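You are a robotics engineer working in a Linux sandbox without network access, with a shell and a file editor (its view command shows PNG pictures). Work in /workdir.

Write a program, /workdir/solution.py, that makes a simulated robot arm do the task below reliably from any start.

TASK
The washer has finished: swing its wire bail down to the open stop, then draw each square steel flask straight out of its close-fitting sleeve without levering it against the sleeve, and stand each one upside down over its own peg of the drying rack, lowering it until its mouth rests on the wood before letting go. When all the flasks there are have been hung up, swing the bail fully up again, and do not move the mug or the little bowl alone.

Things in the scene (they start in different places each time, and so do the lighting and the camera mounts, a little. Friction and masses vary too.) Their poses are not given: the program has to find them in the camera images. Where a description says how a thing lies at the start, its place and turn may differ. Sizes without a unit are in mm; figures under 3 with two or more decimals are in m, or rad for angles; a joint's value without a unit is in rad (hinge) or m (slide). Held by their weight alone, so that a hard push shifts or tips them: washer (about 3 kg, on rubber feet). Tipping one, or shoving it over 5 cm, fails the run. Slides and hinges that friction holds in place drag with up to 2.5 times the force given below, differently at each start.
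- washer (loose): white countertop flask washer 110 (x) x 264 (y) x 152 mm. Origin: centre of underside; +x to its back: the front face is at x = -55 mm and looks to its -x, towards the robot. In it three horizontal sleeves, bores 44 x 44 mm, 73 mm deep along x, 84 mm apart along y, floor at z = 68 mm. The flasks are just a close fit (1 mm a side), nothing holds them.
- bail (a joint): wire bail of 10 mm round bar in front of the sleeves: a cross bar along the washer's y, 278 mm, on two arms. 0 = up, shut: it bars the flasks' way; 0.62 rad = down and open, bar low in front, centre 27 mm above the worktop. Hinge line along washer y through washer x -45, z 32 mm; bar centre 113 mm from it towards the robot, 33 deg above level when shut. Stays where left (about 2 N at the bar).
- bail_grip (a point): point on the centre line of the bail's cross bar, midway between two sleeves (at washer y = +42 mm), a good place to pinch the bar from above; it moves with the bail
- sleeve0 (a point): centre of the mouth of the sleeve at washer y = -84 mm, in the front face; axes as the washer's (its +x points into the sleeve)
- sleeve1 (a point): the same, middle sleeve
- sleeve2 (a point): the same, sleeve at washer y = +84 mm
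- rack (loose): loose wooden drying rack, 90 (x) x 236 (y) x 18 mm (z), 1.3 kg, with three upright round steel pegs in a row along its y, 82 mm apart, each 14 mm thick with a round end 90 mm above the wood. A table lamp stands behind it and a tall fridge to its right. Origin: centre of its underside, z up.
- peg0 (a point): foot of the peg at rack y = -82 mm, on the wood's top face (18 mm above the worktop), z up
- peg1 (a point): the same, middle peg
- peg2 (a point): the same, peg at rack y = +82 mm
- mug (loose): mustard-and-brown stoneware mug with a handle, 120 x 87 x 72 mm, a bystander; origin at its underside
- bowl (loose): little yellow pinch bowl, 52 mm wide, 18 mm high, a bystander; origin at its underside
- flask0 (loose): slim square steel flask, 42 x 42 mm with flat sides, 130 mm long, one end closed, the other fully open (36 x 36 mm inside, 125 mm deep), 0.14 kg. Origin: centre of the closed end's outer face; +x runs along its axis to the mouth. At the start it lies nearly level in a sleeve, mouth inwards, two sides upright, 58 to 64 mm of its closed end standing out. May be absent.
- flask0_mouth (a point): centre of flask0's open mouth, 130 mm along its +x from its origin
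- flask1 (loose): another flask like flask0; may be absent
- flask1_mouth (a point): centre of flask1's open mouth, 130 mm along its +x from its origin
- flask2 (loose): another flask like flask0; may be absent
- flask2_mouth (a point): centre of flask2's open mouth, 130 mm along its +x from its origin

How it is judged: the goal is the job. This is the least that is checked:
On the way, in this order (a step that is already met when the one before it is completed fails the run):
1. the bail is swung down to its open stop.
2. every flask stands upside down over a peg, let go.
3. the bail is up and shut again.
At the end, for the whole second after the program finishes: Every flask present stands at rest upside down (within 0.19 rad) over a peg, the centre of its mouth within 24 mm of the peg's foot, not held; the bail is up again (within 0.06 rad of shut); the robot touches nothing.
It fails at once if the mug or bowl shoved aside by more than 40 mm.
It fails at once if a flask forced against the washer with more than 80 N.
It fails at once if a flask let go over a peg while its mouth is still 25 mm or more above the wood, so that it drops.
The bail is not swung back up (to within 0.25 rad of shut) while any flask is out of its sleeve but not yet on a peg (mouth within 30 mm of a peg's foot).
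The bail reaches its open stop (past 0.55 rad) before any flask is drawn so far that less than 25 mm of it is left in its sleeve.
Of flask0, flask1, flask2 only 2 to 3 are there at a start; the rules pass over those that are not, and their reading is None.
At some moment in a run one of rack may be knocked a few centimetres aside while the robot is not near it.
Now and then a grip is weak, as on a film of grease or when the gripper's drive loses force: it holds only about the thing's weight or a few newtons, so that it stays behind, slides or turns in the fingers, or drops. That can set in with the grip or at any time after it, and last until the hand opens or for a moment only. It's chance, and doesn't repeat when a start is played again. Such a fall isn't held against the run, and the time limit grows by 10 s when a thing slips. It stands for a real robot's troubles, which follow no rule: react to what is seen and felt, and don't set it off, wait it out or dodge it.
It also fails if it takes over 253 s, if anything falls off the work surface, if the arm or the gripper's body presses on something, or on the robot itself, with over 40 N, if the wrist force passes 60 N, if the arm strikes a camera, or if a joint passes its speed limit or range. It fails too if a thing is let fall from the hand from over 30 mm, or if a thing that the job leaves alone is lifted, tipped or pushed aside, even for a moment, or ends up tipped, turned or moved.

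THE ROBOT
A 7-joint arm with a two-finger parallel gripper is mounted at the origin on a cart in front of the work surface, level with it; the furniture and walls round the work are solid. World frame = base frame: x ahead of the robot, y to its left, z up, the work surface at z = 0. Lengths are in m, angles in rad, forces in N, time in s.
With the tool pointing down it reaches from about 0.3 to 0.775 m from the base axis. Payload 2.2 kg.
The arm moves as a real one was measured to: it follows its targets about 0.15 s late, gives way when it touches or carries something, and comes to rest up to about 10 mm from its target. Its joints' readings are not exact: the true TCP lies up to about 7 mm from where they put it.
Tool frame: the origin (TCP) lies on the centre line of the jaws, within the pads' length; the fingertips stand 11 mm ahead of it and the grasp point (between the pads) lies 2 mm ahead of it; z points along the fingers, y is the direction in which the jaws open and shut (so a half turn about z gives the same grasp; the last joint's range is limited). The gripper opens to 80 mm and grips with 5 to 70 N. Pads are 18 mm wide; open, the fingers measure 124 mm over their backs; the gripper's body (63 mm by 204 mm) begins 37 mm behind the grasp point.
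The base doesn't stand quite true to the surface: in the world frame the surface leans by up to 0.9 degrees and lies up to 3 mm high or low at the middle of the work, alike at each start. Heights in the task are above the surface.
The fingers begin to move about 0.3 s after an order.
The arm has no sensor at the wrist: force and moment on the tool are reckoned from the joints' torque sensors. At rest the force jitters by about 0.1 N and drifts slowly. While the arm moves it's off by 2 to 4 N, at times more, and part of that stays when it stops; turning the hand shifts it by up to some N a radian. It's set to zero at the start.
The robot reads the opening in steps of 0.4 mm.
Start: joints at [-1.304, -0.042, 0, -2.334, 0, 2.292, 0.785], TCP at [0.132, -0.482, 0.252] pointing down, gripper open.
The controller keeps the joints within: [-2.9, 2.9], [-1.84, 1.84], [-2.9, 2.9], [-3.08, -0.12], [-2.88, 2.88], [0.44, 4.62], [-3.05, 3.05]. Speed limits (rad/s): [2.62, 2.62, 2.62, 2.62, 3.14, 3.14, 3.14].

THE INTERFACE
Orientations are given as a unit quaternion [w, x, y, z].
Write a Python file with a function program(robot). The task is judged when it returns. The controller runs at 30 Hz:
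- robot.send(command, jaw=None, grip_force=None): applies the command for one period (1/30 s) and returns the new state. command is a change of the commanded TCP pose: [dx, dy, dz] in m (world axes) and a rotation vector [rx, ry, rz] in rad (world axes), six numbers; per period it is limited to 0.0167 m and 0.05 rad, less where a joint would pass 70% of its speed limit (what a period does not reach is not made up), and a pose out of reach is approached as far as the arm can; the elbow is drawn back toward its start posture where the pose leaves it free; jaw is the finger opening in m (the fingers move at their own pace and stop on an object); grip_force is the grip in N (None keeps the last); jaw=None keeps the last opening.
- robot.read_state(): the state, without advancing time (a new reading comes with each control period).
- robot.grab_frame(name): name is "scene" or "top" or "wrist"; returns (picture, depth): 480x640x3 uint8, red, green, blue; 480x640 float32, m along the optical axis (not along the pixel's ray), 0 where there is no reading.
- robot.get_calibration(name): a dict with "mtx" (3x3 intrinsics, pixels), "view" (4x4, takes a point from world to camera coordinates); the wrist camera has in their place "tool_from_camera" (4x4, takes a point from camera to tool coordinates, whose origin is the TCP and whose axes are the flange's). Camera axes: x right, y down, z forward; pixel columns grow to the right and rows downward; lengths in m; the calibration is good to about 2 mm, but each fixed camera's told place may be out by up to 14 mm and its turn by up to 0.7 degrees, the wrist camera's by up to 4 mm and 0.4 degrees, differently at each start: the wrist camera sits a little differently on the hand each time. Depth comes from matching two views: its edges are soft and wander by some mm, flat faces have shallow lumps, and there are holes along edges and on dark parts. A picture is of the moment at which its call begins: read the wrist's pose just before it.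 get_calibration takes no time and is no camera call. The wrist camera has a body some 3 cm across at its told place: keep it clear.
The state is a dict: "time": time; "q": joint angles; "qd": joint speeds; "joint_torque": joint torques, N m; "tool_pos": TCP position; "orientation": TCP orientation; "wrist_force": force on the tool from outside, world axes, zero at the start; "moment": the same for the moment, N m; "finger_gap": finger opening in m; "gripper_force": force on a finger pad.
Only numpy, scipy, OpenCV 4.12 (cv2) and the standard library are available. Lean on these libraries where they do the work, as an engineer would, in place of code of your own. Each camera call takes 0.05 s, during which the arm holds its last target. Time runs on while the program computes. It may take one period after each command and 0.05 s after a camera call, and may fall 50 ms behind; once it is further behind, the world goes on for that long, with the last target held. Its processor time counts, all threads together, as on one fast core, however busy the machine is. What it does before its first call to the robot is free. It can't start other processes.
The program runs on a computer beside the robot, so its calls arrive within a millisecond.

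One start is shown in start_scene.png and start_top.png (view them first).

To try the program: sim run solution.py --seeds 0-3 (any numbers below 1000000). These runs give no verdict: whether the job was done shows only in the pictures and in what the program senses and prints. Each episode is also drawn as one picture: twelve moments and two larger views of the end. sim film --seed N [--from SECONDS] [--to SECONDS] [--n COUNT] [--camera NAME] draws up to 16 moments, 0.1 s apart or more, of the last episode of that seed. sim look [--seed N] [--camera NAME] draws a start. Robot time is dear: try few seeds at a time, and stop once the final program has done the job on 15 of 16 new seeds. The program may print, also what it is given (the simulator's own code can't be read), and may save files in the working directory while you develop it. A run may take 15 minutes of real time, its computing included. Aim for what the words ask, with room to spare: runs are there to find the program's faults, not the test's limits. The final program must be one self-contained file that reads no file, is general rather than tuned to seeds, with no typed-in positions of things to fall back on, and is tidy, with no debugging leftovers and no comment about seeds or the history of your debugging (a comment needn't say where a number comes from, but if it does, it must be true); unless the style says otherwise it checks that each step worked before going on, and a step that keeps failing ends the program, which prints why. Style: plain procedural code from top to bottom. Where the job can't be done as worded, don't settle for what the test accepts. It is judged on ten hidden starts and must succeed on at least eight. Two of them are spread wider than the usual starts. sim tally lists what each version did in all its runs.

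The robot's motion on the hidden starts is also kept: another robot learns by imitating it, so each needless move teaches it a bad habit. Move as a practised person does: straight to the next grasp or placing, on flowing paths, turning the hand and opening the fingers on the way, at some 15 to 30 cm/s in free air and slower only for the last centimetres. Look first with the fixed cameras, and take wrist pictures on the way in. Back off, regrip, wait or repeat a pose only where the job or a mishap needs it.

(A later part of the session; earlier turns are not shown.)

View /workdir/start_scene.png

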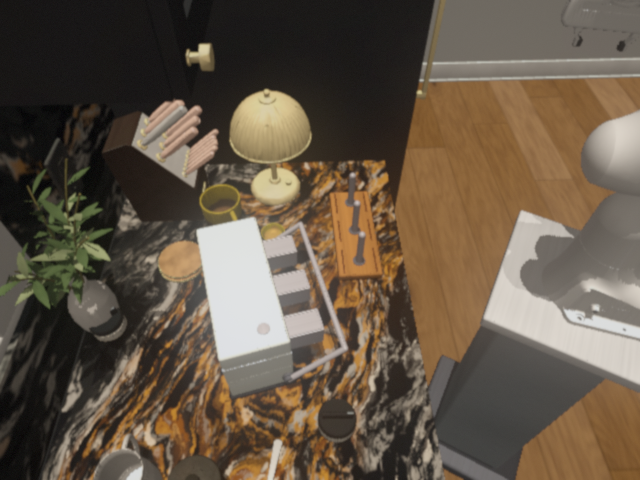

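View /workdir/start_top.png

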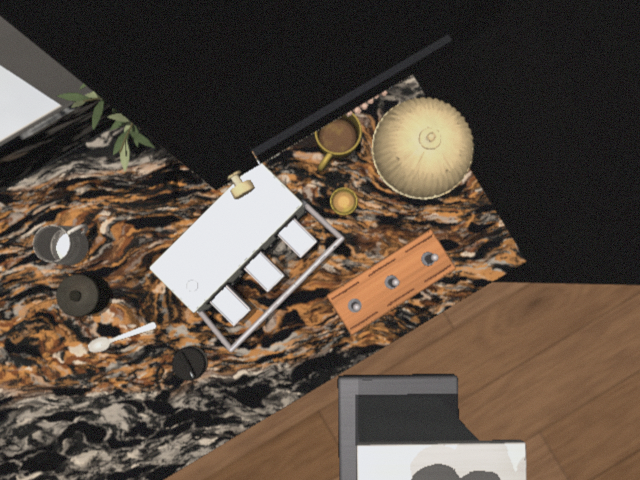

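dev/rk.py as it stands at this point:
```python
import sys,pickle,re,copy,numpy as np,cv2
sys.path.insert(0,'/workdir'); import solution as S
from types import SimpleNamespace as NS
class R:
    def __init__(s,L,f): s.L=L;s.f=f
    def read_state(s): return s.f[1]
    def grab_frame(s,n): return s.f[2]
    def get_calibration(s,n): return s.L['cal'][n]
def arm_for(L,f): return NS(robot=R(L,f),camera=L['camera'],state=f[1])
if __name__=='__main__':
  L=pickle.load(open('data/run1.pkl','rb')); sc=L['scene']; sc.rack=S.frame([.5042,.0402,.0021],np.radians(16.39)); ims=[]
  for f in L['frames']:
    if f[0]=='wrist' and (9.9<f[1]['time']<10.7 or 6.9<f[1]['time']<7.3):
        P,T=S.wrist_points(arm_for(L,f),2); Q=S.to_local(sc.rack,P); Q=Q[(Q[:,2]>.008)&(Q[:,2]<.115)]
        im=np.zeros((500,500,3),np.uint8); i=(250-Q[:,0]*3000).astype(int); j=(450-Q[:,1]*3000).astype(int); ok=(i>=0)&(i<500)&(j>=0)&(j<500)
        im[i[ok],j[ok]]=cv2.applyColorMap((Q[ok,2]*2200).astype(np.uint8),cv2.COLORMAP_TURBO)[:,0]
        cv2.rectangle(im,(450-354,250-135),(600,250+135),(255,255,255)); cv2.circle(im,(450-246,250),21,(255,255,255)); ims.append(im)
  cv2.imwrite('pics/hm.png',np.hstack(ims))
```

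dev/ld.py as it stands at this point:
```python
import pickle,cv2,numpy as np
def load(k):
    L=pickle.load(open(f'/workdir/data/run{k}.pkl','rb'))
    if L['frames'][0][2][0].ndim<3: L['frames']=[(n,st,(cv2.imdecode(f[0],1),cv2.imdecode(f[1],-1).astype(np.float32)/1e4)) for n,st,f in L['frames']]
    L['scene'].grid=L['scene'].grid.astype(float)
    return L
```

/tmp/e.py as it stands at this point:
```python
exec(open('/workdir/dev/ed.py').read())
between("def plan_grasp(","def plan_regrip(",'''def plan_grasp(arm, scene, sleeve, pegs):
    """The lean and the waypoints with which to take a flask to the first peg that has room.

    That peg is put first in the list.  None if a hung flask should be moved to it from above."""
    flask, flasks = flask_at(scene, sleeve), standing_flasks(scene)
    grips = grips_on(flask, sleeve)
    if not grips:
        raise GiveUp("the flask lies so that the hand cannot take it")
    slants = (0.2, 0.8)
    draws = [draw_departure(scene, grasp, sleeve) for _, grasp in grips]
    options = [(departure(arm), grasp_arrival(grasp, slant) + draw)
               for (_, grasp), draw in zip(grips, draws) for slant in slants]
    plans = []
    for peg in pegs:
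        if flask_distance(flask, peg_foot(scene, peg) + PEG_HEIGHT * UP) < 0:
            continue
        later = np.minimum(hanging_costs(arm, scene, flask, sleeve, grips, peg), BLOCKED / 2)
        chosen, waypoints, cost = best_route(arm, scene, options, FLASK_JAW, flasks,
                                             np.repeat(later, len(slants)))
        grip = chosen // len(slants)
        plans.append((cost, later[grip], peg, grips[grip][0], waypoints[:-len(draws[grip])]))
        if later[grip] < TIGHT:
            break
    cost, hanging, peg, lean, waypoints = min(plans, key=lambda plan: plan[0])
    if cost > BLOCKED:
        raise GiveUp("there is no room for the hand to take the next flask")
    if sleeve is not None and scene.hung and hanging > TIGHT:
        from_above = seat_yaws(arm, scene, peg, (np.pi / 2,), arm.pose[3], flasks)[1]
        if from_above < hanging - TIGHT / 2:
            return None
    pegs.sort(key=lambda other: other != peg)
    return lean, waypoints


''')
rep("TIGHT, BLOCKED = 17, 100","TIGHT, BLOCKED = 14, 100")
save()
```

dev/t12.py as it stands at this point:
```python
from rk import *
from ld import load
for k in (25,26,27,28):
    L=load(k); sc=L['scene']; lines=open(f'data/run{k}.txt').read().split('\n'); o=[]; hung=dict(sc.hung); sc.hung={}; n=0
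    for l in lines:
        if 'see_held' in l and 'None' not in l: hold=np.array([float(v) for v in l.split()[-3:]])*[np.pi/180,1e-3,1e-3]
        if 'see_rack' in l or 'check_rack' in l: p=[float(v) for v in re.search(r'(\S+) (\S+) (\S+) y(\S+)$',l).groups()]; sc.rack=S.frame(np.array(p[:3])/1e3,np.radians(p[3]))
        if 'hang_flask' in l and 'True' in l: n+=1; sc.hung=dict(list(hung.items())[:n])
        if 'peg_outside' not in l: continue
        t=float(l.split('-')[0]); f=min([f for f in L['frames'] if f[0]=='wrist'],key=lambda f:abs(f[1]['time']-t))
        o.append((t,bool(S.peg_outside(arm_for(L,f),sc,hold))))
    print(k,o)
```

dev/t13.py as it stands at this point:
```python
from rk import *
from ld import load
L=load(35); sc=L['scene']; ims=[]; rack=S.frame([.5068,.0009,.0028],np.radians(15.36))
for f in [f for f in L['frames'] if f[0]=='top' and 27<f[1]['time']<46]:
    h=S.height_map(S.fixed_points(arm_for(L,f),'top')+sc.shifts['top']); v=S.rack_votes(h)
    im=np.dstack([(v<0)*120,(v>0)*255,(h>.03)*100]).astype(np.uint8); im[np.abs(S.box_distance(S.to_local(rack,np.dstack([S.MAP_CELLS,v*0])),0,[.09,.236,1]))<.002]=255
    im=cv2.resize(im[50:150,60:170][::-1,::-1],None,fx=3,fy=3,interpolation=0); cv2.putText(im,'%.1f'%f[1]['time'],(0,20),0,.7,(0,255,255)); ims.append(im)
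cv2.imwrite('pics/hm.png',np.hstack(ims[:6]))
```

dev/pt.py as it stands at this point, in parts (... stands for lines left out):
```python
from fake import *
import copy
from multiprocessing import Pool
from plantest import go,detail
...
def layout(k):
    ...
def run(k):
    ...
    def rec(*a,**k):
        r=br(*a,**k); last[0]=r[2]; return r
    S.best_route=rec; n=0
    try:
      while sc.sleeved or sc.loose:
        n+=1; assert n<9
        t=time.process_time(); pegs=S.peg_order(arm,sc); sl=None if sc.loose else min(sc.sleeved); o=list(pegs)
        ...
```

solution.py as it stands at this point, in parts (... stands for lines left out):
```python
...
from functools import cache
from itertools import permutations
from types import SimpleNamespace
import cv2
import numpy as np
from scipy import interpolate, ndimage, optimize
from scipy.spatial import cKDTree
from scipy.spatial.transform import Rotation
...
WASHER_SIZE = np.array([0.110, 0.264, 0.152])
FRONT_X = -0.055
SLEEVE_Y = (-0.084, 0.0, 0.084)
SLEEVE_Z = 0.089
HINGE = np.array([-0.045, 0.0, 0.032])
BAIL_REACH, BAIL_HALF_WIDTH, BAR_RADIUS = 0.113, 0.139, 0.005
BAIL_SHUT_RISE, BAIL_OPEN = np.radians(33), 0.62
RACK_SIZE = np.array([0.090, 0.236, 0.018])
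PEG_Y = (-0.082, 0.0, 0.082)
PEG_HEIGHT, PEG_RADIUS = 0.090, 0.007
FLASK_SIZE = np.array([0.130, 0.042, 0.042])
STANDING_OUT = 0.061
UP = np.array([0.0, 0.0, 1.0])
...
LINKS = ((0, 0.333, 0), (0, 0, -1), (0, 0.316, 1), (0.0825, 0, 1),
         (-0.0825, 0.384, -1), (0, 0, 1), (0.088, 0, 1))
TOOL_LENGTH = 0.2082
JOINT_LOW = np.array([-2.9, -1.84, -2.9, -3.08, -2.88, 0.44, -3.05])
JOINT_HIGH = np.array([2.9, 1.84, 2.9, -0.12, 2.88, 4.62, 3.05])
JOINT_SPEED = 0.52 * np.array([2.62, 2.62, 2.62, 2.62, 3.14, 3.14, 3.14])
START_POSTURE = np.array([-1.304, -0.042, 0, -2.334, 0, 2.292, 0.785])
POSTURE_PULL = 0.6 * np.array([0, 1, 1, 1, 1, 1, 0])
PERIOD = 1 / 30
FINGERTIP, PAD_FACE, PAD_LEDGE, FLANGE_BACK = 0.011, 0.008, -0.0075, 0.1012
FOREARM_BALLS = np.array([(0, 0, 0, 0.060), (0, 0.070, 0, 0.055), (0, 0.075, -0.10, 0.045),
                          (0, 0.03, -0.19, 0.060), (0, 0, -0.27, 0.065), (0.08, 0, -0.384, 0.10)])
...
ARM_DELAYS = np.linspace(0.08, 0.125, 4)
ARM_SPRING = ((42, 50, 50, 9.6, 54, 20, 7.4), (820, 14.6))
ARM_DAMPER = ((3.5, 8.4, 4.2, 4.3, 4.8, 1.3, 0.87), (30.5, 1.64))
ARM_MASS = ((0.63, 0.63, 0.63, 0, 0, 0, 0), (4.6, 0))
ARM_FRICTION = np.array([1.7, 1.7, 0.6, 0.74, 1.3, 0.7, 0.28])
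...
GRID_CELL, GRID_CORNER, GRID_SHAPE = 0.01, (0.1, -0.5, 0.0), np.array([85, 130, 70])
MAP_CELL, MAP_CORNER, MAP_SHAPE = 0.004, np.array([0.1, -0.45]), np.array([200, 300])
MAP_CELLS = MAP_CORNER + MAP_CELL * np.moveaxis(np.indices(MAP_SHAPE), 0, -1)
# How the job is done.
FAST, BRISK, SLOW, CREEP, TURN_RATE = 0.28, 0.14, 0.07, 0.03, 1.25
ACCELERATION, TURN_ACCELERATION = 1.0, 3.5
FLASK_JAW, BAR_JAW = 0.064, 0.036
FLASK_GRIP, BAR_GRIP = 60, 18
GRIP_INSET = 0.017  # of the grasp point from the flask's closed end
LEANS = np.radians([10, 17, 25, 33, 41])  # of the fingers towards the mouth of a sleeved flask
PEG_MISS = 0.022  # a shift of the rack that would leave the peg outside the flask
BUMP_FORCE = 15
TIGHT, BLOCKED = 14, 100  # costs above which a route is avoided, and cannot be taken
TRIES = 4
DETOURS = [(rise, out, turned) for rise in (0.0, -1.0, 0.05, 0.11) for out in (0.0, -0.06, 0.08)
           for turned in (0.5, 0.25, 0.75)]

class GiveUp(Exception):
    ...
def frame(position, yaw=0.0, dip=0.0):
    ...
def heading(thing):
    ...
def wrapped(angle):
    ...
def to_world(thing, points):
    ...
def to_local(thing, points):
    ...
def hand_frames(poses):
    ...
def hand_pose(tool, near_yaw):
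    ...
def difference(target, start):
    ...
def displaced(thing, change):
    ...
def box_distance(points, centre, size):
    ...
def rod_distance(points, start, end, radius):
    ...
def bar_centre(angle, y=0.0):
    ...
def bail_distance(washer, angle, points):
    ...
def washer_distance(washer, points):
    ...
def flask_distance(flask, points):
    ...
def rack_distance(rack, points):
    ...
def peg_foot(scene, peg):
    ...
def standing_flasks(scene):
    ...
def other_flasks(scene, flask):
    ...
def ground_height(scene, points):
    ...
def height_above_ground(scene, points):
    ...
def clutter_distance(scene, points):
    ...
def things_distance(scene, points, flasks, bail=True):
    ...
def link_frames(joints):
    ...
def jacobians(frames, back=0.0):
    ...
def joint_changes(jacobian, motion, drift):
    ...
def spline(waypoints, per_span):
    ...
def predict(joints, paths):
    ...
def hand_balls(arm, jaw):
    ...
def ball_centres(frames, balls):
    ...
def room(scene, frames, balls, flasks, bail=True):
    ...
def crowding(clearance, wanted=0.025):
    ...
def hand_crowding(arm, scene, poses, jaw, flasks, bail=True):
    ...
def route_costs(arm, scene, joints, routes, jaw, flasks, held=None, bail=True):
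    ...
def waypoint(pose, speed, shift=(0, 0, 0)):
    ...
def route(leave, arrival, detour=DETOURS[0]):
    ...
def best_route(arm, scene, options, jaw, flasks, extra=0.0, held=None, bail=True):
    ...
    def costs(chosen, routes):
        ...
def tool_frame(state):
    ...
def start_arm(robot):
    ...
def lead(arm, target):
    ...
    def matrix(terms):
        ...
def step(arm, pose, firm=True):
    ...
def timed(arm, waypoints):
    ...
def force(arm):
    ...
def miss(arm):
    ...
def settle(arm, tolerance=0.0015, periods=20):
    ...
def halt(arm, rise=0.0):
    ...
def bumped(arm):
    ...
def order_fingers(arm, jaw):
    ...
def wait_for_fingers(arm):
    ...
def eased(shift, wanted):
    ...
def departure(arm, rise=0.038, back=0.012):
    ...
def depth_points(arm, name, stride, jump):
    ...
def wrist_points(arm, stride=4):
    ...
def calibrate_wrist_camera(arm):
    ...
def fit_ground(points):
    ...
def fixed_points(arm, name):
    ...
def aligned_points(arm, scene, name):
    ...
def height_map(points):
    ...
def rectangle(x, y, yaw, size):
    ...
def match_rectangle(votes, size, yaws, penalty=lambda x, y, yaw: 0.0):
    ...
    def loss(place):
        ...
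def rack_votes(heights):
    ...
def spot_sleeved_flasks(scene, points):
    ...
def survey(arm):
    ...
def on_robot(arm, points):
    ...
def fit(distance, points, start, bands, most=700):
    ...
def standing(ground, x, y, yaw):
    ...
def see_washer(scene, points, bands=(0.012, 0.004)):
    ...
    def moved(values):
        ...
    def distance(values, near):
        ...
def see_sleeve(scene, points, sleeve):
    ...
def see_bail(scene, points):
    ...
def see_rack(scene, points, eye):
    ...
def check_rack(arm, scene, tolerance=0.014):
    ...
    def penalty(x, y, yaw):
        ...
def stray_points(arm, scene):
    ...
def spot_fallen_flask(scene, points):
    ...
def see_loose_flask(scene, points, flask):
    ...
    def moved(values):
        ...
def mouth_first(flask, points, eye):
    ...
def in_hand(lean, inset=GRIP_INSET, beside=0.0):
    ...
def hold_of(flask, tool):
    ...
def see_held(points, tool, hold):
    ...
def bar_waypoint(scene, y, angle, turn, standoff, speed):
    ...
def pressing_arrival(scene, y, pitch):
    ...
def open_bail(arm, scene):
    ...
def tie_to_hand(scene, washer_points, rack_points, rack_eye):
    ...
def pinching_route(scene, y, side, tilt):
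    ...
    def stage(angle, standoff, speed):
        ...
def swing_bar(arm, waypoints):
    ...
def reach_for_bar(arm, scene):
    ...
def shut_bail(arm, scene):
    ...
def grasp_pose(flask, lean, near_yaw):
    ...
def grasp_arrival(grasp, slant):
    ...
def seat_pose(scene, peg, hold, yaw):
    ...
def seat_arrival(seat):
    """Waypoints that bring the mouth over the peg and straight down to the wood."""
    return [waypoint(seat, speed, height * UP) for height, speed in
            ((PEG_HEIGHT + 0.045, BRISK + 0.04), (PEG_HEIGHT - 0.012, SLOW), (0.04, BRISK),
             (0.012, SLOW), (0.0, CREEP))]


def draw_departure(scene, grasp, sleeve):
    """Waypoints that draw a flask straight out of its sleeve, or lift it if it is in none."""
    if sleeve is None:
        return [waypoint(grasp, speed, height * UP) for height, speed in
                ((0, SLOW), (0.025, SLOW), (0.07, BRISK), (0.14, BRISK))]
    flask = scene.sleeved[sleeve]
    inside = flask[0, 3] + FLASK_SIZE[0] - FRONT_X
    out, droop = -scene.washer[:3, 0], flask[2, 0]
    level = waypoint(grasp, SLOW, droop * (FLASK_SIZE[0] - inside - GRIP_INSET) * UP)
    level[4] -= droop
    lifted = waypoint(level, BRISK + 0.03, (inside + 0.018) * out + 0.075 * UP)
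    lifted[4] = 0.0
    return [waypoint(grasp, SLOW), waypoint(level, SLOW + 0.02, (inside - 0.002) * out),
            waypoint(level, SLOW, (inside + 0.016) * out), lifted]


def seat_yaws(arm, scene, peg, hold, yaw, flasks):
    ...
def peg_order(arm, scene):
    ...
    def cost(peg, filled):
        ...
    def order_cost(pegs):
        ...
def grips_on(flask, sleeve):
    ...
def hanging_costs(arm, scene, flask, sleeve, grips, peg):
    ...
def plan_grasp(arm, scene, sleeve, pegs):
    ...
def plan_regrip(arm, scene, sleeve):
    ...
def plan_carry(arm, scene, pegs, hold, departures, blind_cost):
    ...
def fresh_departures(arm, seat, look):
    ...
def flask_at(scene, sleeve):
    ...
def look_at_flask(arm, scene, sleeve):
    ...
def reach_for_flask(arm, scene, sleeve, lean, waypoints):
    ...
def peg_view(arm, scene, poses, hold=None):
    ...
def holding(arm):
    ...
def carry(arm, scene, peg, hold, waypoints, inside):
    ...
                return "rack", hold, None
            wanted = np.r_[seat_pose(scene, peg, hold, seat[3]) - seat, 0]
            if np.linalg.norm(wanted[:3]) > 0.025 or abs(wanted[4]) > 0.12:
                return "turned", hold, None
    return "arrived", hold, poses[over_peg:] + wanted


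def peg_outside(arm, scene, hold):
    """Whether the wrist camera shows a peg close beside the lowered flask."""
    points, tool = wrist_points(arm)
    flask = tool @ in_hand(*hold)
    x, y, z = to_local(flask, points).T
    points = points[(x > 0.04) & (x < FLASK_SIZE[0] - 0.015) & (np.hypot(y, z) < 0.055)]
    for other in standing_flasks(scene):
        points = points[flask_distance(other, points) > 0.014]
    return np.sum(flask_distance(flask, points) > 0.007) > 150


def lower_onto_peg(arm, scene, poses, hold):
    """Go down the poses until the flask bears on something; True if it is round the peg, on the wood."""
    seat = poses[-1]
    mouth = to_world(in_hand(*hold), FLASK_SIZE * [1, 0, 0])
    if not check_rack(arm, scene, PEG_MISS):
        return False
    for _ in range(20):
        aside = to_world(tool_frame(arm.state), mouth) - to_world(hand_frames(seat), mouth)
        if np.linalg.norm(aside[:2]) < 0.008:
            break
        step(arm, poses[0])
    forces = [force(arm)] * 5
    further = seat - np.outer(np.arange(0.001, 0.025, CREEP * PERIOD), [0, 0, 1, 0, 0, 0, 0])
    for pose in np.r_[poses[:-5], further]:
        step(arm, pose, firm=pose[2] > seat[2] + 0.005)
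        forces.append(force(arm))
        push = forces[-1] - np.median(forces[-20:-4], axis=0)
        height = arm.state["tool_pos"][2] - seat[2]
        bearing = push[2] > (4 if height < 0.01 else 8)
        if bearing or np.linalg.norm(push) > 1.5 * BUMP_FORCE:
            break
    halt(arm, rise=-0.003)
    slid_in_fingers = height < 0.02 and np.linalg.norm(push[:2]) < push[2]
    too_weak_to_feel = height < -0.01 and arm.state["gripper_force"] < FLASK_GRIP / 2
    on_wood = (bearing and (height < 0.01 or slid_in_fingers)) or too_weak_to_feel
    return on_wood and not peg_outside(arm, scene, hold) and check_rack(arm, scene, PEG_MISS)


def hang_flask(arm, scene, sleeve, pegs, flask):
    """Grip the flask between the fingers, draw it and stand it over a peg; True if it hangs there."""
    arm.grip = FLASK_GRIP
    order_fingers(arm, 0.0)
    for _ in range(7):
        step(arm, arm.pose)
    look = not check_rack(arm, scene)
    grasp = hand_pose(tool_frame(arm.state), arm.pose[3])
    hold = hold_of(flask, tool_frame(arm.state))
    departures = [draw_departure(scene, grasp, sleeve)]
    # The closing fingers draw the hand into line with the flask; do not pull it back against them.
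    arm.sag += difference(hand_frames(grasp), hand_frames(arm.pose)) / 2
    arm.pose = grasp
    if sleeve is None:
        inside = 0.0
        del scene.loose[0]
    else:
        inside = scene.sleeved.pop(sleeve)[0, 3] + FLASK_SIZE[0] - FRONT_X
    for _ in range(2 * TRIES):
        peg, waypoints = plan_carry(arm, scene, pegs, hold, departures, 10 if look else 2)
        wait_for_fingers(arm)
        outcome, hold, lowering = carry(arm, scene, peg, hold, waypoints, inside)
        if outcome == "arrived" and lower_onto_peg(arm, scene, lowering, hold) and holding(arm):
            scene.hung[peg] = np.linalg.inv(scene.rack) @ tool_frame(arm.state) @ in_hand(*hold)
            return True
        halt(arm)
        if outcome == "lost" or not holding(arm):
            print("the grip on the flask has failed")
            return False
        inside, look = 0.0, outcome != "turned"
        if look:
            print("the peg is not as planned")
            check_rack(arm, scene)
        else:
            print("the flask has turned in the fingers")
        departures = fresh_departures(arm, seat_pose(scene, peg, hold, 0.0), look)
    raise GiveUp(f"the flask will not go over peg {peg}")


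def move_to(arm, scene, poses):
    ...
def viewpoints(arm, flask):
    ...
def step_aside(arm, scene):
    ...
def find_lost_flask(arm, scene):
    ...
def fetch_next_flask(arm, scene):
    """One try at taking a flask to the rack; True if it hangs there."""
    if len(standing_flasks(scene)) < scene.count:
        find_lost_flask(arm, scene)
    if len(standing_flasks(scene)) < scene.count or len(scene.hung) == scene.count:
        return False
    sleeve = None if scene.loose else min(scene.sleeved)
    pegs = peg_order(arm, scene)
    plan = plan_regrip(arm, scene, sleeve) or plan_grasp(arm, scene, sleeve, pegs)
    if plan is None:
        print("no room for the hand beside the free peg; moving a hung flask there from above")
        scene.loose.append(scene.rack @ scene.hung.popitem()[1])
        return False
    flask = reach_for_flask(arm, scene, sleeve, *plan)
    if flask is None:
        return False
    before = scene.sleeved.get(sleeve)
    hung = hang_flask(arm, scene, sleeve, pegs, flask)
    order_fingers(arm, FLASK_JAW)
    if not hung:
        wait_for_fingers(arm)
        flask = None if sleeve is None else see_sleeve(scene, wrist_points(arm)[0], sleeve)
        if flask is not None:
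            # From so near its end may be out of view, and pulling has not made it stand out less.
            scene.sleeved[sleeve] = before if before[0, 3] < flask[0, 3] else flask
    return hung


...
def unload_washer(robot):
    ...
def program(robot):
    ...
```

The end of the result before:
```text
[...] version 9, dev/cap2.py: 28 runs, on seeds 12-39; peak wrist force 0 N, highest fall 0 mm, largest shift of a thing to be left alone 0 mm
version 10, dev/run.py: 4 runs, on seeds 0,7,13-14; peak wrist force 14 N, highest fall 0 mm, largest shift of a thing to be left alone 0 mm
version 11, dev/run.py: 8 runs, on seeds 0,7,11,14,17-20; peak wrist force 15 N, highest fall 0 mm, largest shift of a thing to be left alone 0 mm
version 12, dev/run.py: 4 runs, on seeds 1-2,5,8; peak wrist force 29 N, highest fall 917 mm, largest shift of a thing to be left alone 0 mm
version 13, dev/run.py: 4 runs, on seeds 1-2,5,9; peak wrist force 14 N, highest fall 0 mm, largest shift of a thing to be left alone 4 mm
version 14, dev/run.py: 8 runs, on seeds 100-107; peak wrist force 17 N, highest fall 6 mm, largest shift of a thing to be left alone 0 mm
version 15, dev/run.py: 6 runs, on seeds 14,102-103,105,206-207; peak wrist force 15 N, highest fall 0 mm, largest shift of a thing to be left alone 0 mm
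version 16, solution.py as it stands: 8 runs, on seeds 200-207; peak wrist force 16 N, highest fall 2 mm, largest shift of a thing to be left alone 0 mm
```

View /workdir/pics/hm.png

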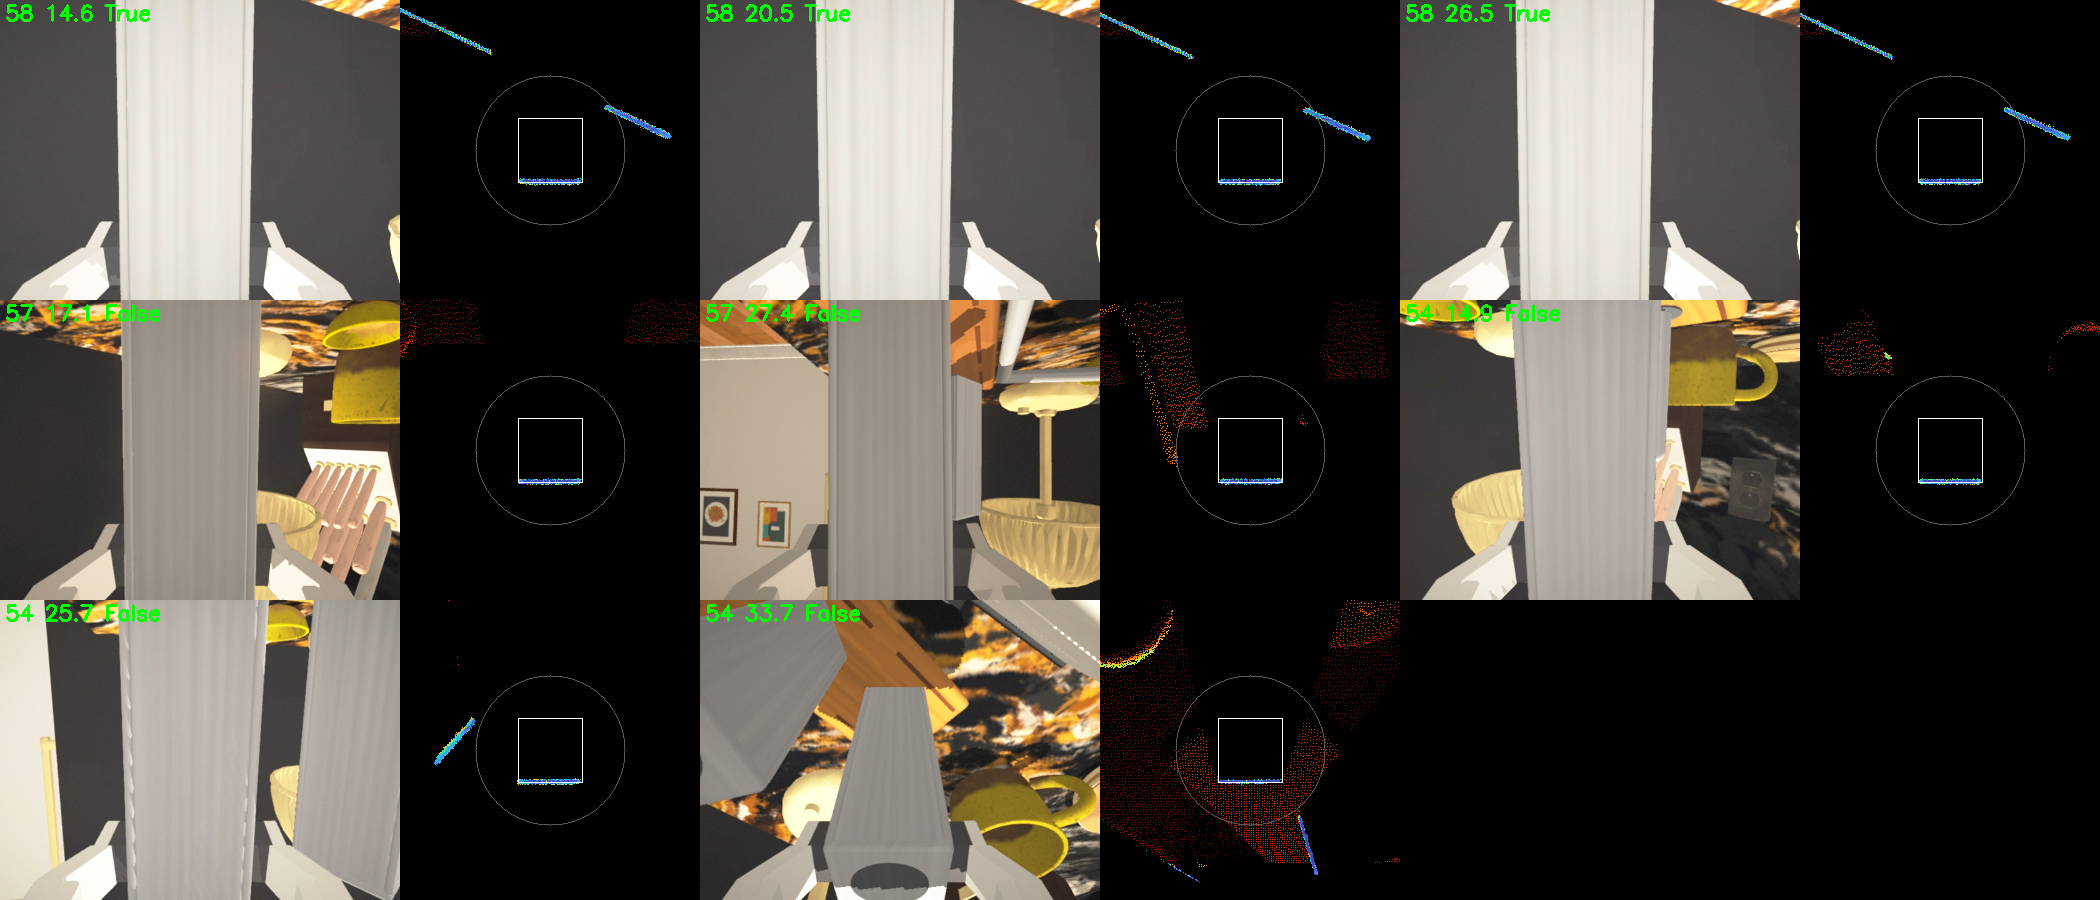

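```bash
cd /workdir && cat dev/ed.py && python - <<'E'
exec(open('/workdir/dev/ed.py').read())
rep('''def peg_outside(arm, scene, hold):
    """Whether the wrist camera shows a peg close beside the lowered flask."""
    points, tool = wrist_points(arm)
    flask = tool @ in_hand(*hold)
    x, y, z = to_local(flask, points).T
    points = points[(x > 0.04) & (x < FLASK_SIZE[0] - 0.015) & (np.hypot(y, z) < 0.055)]
    for other in standing_flasks(scene):
        points = points[flask_distance(other, points) > 0.014]
    return np.sum(flask_distance(flask, points) > 0.007) > 150
''','''def peg_outside(arm, scene, hold):
    """Whether the wrist camera shows something just as tall as a peg beside the lowered flask."""
    points, tool = wrist_points(arm)
    flask = tool @ in_hand(*hold)
    points = points[np.linalg.norm(points[:, :2] - flask[:2, 3], axis=1) < 0.055]
    points = points[(flask_distance(flask, points) > 0.007) & (clutter_distance(scene, points) > 0.008)]
    for other in standing_flasks(scene):
        points = points[flask_distance(other, points) > 0.014]
    below_tip = peg_foot(scene, 0)[2] + PEG_HEIGHT - points[:, 2]
    shaft, taller = points[np.abs(below_tip - 0.017) < 0.015, :2], points[below_tip < -0.01, :2]
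    return np.sum(cKDTree(taller).query(shaft)[0] > 0.01) > 80
''')
rep('''def draw_departure(scene, grasp, sleeve):
    """Waypoints that draw a flask straight out of its sleeve, or lift it if it is in none."""
''','''def room_to_draw(scene, sleeve):
    """How far past its sleeve's mouth a flask can be drawn before it, or a finger, meets a peg."""
    x, y, _ = to_local(scene.washer, np.array([peg_foot(scene, peg) for peg in range(len(PEG_Y))])).T
    in_line = np.abs(y - SLEEVE_Y[sleeve]) < 0.06
    return np.min(FRONT_X - FLASK_SIZE[0] - PEG_RADIUS - x[in_line], initial=np.inf)


def allow_for_nudge(scene, sleeve):
    """If a flask cannot come out without nudging a peg, note the rack as pushed back that far."""
    if sleeve is not None:
        scene.rack[:3, 3] -= max(LEAST_DRAW - room_to_draw(scene, sleeve), 0) * scene.washer[:3, 0]


def draw_departure(scene, grasp, sleeve):
    """Waypoints that draw a flask straight out of its sleeve, or lift it if it is in none.

    With a peg close behind, the flask goes just clear and its closed end is tipped up more steeply."""
''')
rep('''    lifted = waypoint(level, BRISK + 0.03, (inside + 0.018) * out + 0.075 * UP)
    lifted[4] = 0.0
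    return [waypoint(grasp, SLOW), waypoint(level, SLOW + 0.02, (inside - 0.002) * out),
            waypoint(level, SLOW, (inside + 0.016) * out), lifted]
''','''    clear = np.clip(room_to_draw(scene, sleeve) - 0.006, LEAST_DRAW, FULL_DRAW)
    lifted = waypoint(level, BRISK + 0.03, (inside + clear + 0.002) * out + 0.075 * UP)
    lifted[4] = np.interp(clear, [LEAST_DRAW, FULL_DRAW], [min(level[4] - 0.45, 0.0), 0.0])
    return [waypoint(grasp, SLOW), waypoint(level, SLOW + 0.02, (inside - 0.002) * out),
            waypoint(level, SLOW, (inside + clear) * out), lifted]
''')
rep('''PEG_MISS = 0.022''','''LEAST_DRAW, FULL_DRAW = 0.004, 0.016  # of a flask's mouth past the sleeve's, before it is lifted
PEG_MISS = 0.022''')
rep('''    pegs = peg_order(arm, scene)
    plan = plan_regrip''','''    allow_for_nudge(scene, sleeve)
    pegs = peg_order(arm, scene)
    plan = plan_regrip''')
rep('''    look = not check_rack(arm, scene)
    grasp =''','''    look = not check_rack(arm, scene)
    allow_for_nudge(scene, sleeve)
    grasp =''')
save()
E
cat > dev/t22.py <<'E'
from rk import *
from ld import load
import os
src=open('/workdir/solution.py').read()
for k in eval(sys.argv[1]):
    try: L=load(k); lines=open(f'data/run{k}.txt').read().split('\n')
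    except Exception: continue
    sc=L['scene']; sc.grid=sc.grid.astype(float); sc.loose=[]; sc.sleeved={}; hung=dict(sc.hung); out=[]
    for l in lines:
        if 'see_held' in l and 'None' not in l: hold=np.array([float(v) for v in l.split()[-3:]])*[np.pi/180,1e-3,1e-3]
        if 'peg_outside' not in l: continue
        t=float(l.split('-')[0])
        f=min([f for f in L['frames'] if f[0]=='wrist'],key=lambda f:abs(f[1]['time']-t))
        res=[]
        for rad in ('0.055','0.1'):
            ns=dict(vars(S)); a=src.index('def peg_outside'); b=src.index('def lower_onto_peg')
            exec(src[a:b].replace('> 80','').replace('0.055',rad),ns); sc.hung={}
            res.append(int(ns['peg_outside'](arm_for(L,f),sc,hold)))
        out.append((l.split()[-1][0],*res))
    print(k,out)
E
python dev/t22.py "range(21,59)"
```

```text
s=open('/workdir/solution.py').read()
def rep(a,b):
    global s
    assert s.count(a)>=1,a
    s=s.replace(a,b)
def between(a,b,new):
    global s
    i=s.index(a); j=s.index(b,i) if b else len(s); s=s[:i]+new+s[j:]
def save(): open('/workdir/solution.py','w').write(s)
21 []
22 []
23 []
24 []
25 [('F', 0, 0), ('F', 0, 134)]
26 [('F', 0, 0), ('T', 0, 0), ('T', 0, 0), ('T', 0, 0), ('T', 0, 0), ('T', 0, 0), ('T', 0, 0), ('T', 0, 0)]
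27 [('T', 0, 39), ('F', 0, 0), ('F', 0, 452), ('F', 0, 0)]
28 [('T', 753, 753), ('F', 0, 0), ('T', 0, 0), ('T', 0, 0), ('T', 0, 0), ('T', 0, 0), ('T', 0, 0), ('T', 0, 0), ('T', 0, 0), ('T', 0, 0)]
29 [('F', 0, 0), ('F', 0, 0), ('F', 0, 0)]
30 [('F', 0, 0), ('F', 0, 0), ('F', 0, 0)]
31 [('F', 0, 0), ('F', 0, 0), ('F', 0, 0)]
32 [('F', 0, 0), ('F', 0, 0), ('F', 0, 0)]
33 [('F', 0, 138), ('F', 0, 0)]
34 [('F', 0, 0), ('F', 0, 0), ('F', 0, 0)]
35 [('F', 0, 0), ('F', 0, 0), ('F', 0, 0), ('F', 0, 17)]
36 [('F', 0, 0), ('F', 0, 0), ('F', 56, 141)]
37 []
38 []
39 []
40 [('F', 0, 89), ('F', 0, 0)]
41 [('F', 0, 0), ('F', 0, 0)]
42 [('F', 0, 130), ('F', 0, 0)]
43 [('F', 0, 0), ('F', 5, 508)]
44 [('F', 0, 27), ('F', 0, 0), ('F', 134, 431)]
45 []
46 [('F', 0, 0), ('F', 0, 0)]
47 [('F', 0, 0), ('F', 0, 0), ('F', 0, 0)]
48 [('F', 0, 0), ('F', 0, 0), ('F', 0, 220)]
49 [('F', 0, 0), ('F', 0, 0), ('F', 0, 23)]
50 [('F', 0, 0), ('F', 0, 0)]
51 [('F', 0, 0), ('F', 0, 0), ('F', 0, 0)]
52 [('F', 0, 0), ('F', 0, 76), ('F', 0, 0)]
53 [('F', 0, 154), ('F', 0, 0)]
54 [('F', 0, 29), ('F', 0, 0), ('F', 0, 8), ('F', 0, 0)]
55 [('F', 0, 0), ('F', 0, 0), ('F', 0, 0)]
56 [('F', 0, 178), ('F', 93, 3), ('F', 0, 0), ('F', 108, 100)]
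57 [('F', 0, 0), ('F', 0, 0)]
58 [('T', 0, 0), ('T', 0, 0), ('T', 0, 0), ('T', 0, 0), ('T', 0, 0), ('T', 0, 0), ('T', 0, 0), ('T', 0, 0)]
```

```bash
cd /workdir && sed -i 's/query(shaft)\[0\] > 0.01) > 80/query(shaft)[0] > 0.01) > 150/' solution.py && sed -i "s/replace('> 80','')/replace('> 150','')/" dev/t22.py && cat > dev/t23.py <<'E'
from rk import *
from ld import load
ims=[]
for k in eval(sys.argv[1]):
    L=load(k); F=[f for f in L['frames'] if f[0]=='top']; a,b=F[0][2][0],F[-1][2][0]
    im=np.dstack([cv2.cvtColor(a,cv2.COLOR_RGB2GRAY),cv2.cvtColor(b,cv2.COLOR_RGB2GRAY),cv2.cvtColor(b,cv2.COLOR_RGB2GRAY)])[60:360,180:540]
    im=cv2.resize(im,None,fx=1.6,fy=1.6); cv2.putText(im,str(k),(5,25),0,.9,(0,255,0),2); ims.append(im)
while len(ims)%3: ims.append(ims[0]*0)
cv2.imwrite('pics/hm.png',np.vstack([np.hstack(ims[i:i+3]) for i in range(0,len(ims),3)]))
E
python dev/t23.py "[40,41,42,43,44,28]"; cd dev; export OMP_NUM_THREADS=1; sed -i 's/t=time.process_time(); pegs=S.peg_order(arm,sc); sl=None if sc.loose else min(sc.sleeved);/t=time.process_time(); sl=None if sc.loose else min(sc.sleeved); S.allow_for_nudge(sc,sl); pegs=S.peg_order(arm,sc);/' pt.py; python pt.py "[0,12,15,21,26,61,78,118,266]" 0
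```

View /workdir/pics/hm.png

```text
0 W [0.51 0.38] 55 R [0.47 0.14] 50
   bail (-0.042, 0.1) cost 10.9 T5.2 dx0.17 miss0.006 slack0.23@4
   sl0 [0, 1, 2] lean 17 cost 11.6 [7, 12, 12, 42, 77, 268] T1.3 dx0.13 miss0.000 slack0.63@4 | peg 0 yaw 111 cost 7.0 [25, 13, 21, 16, 78, 255, 18] T4.2 dx0.13 miss0.004 slack0.60@4 [0.48 0.23]
   sl1 [1, 2] lean 17 cost 13.2 [7, 12, 16, 24, 78, 243] T2.6 dx0.09 miss0.008 slack0.55@4 | peg 1 yaw 175 cost 7.4 [19, 11, 26, 46, 144, 146, 18] T5.0 dx0.09 miss0.013 slack0.36@5 [0.39 0.20]
   sl2 [2] lean 17 cost 12.4 [8, 12, 16, 55, 190, 143] T3.3 dx0.09 miss0.011 slack0.35@4 | peg 2 yaw 119 cost 5.8 [25, 18, 28, 30, 147, 179, 18] T4.3 dx0.07 miss0.004 slack0.36@4 [0.33 0.23]
   shut (0.08, 1, 0.3) cost 5.2 [-5, 14, 57, 32, 79, 192] T3.3 dx0.09 miss0.008 slack0.43@4
12 W [0.57 0.38] 41 R [0.47 0.1 ] -9
   bail (0.042, 0.2) cost 9.8 T5.4 dx0.12 miss0.005 slack0.21@4
   sl0 [0, 2, 1] lean 17 cost 12.0 [8, 12, 14, 56, 134, 252] T1.5 dx0.12 miss0.000 slack0.60@4 | peg 0 yaw 113 cost 9.3 [13, 12, 20, 37, 145, 191, 16] T4.3 dx0.14 miss0.004 slack0.57@4 [0.47 0.23]
   sl2 [2, 1] lean 25 cost 11.7 [8, 12, 22, 45, 140, 198] T2.8 dx0.07 miss0.006 slack0.51@4 | peg 2 yaw 113 cost 5.9 [25, 21, 43, 30, 150, 202, 20] T4.4 dx0.09 miss0.004 slack0.45@4 [0.41 0.20]
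   shut (0.08, 1, 0.3) cost 5.2 [-5, 14, 58, 36, 120, 241] T3.1 dx0.12 miss0.005 slack0.58@4
15 W [0.56 0.37] 20 R [0.45 0.12] 49
   bail (0.0, 0.2) cost 8.5 T5.4 dx0.10 miss0.006 slack0.20@4
   sl0 [1, 2, 0] lean 17 cost 11.1 [8, 12, 14, 59, 82, 207] T1.4 dx0.08 miss0.000 slack0.51@4 | peg 1 yaw 108 cost 6.9 [19, 12, 26, 36, 106, 189, 17] T4.6 dx0.09 miss0.004 slack0.45@4 [0.47 0.23]
   sl2 [2, 0] lean 25 cost 11.6 [8, 12, 22, 39, 121, 273] T3.0 dx0.11 miss0.012 slack0.72@4 | peg 2 yaw 76 cost 6.1 [25, 36, 42, 32, 109, 227, 20] T4.2 dx0.11 miss0.007 slack0.58@4 [0.37 0.20]
   shut (0.042, 1, 0.3) cost 5.2 [-5, 14, 45, 37, 54, 246] T3.2 dx0.13 miss0.004 slack0.64@4
21 W [0.52 0.35] 44 R [0.44 0.13] 41
   bail (0.0, 0.1) cost 11.5 T5.1 dx0.14 miss0.004 slack0.24@4
   sl0 [0, 2, 1] lean 17 cost 11.6 [8, 4, 15, 36, 85, 223] T1.4 dx0.10 miss0.001 slack0.48@4 | peg 0 yaw 164 cost 7.2 [16, 12, 23, 38, 41, 142, 18] T5.0 dx0.10 miss0.008 slack0.38@5 [0.44 0.22]
   sl2 [2, 1] lean 17 cost 13.3 [8, 12, 15, 46, 39, 146] T3.3 dx0.08 miss0.011 slack0.37@4 | peg 2 yaw 116 cost 6.3 [25, 15, 31, 31, 93, 162, 18] T4.4 dx0.06 miss0.004 slack0.31@4 [0.36 0.19]
   shut (0.08, 1, 0.3) cost 5.1 [-5, 14, 57, 31, 69, 179] T3.2 dx0.09 miss0.007 slack0.39@4
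26 W [0.47 0.32] 50 R [0.46 0.07] 51
   bail (0.0, 0.1) cost 13.3 T5.0 dx0.11 miss0.004 slack0.20@4
   sl0 [1, 2, 0] lean 17 cost 12.9 [8, 1, 11, 46, 116, 180] T1.5 dx0.09 miss0.000 slack0.35@4 | peg 1 yaw 170 cost 8.8 [18, 12, 18, 42, 201, 109, 11] T5.0 dx0.08 miss0.009 slack0.26@5 [0.43 0.21]
   sl2 [2, 0] lean 10 cost 15.2 [8, 13, 10, 49, 202, 112] T3.3 dx0.08 miss0.009 slack0.26@5 | peg 2 yaw 138 cost 7.2 [25, 37, 16, 54, 181, 124, 18] T4.6 dx0.05 miss0.004 slack0.19@4 [0.33 0.19]
   shut (0.112, 1, 0.3) cost 5.8 [-5, 14, 46, 54, 139, 115] T3.3 dx0.07 miss0.007 slack0.20@4
61 W [0.52 0.35] 44 R [0.41 0.16] 41
   bail (0.0, 0.1) cost 11.4 T5.1 dx0.14 miss0.004 slack0.24@4
   sl0 [0, 2, 1] lean 17 cost 11.5 [8, 4, 15, 36, 83, 223] T1.4 dx0.10 miss0.001 slack0.48@4 | peg 0 yaw 164 cost 7.7 [14, 12, 23, 38, 35, 131, 16] T4.9 dx0.10 miss0.007 slack0.33@4 [0.48 0.21]
   sl2 [2, 1] lean 10 cost 13.9 [8, 13, 10, 46, 26, 128] T3.2 dx0.12 miss0.010 slack0.32@4 | peg 2 yaw 124 cost 6.2 [22, 15, 18, 43, 100, 183, 16] T4.5 dx0.11 miss0.004 slack0.37@4 [0.32 0.19]
   shut (0.112, 1, 0.3) cost 5.3 [-5, 14, 53, 25, 57, 177] T3.3 dx0.10 miss0.008 slack0.39@4
78 W [0.49 0.31] 45 R [0.47 0.01] 31
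   bail (0.042, 0.1) cost 10.9 T5.1 dx0.10 miss0.004 slack0.21@4
   sl0 [0, 1, 2] lean 17 cost 12.3 [7, 12, 12, 48, 139, 174] T1.6 dx0.09 miss0.000 slack0.34@4 | peg 0 yaw 149 cost 7.7 [12, 13, 17, 35, 138, 164, 16] T4.8 dx0.08 miss0.008 slack0.39@4 [0.48 0.21]
   sl1 [1, 2] lean 10 cost 16.2 [7, 13, 10, 44, 145, 156] T3.0 dx0.11 miss0.008 slack0.37@4 | peg 1 yaw 157 cost 8.7 [25, 5, 16, 40, 169, 104, 19] T5.0 dx0.09 miss0.008 slack0.27@4 [0.34 0.19]
   sl2 [2] lean 10 cost 14.0 [8, 13, 10, 48, 151, 109] T3.2 dx0.09 miss0.010 slack0.26@4 | peg 2 yaw 125 cost 6.5 [25, 37, 16, 46, 115, 138, 19] T4.5 dx0.07 miss0.004 slack0.23@4 [0.37 0.22]
   shut (0.08, 1, 0.3) cost 5.5 [-5, 14, 53, 46, 115, 134] T3.3 dx0.08 miss0.008 slack0.25@4
118 W [0.49 0.31] 45 R [0.47 0.01] 31
   bail (0.0, 0.2) cost 11.0 T5.0 dx0.09 miss0.004 slack0.20@4
   sl0 [0, 1, 2] lean 17 cost 12.1 [7, 12, 16, 54, 129, 169] T1.4 dx0.07 miss0.001 slack0.32@4 | peg 0 yaw 149 cost 7.8 [12, 13, 17, 35, 131, 168, 16] T4.8 dx0.08 miss0.008 slack0.39@5 [0.40 0.19]
   sl1 [1, 2] lean 10 cost 16.2 [7, 13, 10, 44, 131, 159] T3.1 dx0.11 miss0.008 slack0.37@4 | peg 1 yaw 157 cost 8.8 [25, 5, 16, 40, 169, 106, 19] T5.0 dx0.09 miss0.008 slack0.29@4 [0.39 0.22]
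   sl2 [2] lean 10 cost 14.0 [8, 13, 10, 48, 151, 112] T3.2 dx0.09 miss0.010 slack0.27@4 | peg 2 yaw 125 cost 6.6 [25, 37, 16, 46, 115, 138, 19] T4.5 dx0.07 miss0.004 slack0.23@4 [0.36 0.19]
   shut (0.08, 1, 0.3) cost 5.5 [-5, 14, 53, 46, 115, 134] T3.3 dx0.08 miss0.007 slack0.25@4
266 W [0.47 0.35] 61 R [0.45 0.04] -21
   bail (0.042, 0.1) cost 11.1 T5.1 dx0.12 miss0.004 slack0.19@4
   sl0 [0, 1, 2] lean 17 cost 11.6 [7, 12, 11, 48, 121, 191] T1.5 dx0.13 miss0.000 slack0.39@4 | peg 0 yaw 101 cost 8.8 [10, 12, 22, 37, 182, 174, 17] T4.1 dx0.12 miss0.007 slack0.51@4 [0.45 0.20]
   sl1 [1, 2] lean 17 cost 12.5 [7, 12, 17, 45, 192, 182] T2.5 dx0.08 miss0.007 slack0.50@4 | peg 1 yaw 141 cost 6.1 [21, 20, 29, 80, 197, 115, 20] T4.5 dx0.07 miss0.008 slack0.33@4 [0.34 0.19]
   sl2 [2] lean 10 cost 13.0 [8, 13, 10, 49, 197, 117] T2.7 dx0.09 miss0.005 slack0.32@4 | peg 2 yaw 149 cost 6.4 [18, 25, 16, 57, 130, 147, 18] T4.6 dx0.07 miss0.004 slack0.25@4 [0.35 0.23]
   shut (0.0, 1, 0.3) cost 5.5 [-5, 14, 54, 45, 109, 150] T3.6 dx0.08 miss0.009 slack0.40@4
infeasible [] of 9 mean cost 9.48 T/flask 6.95
```

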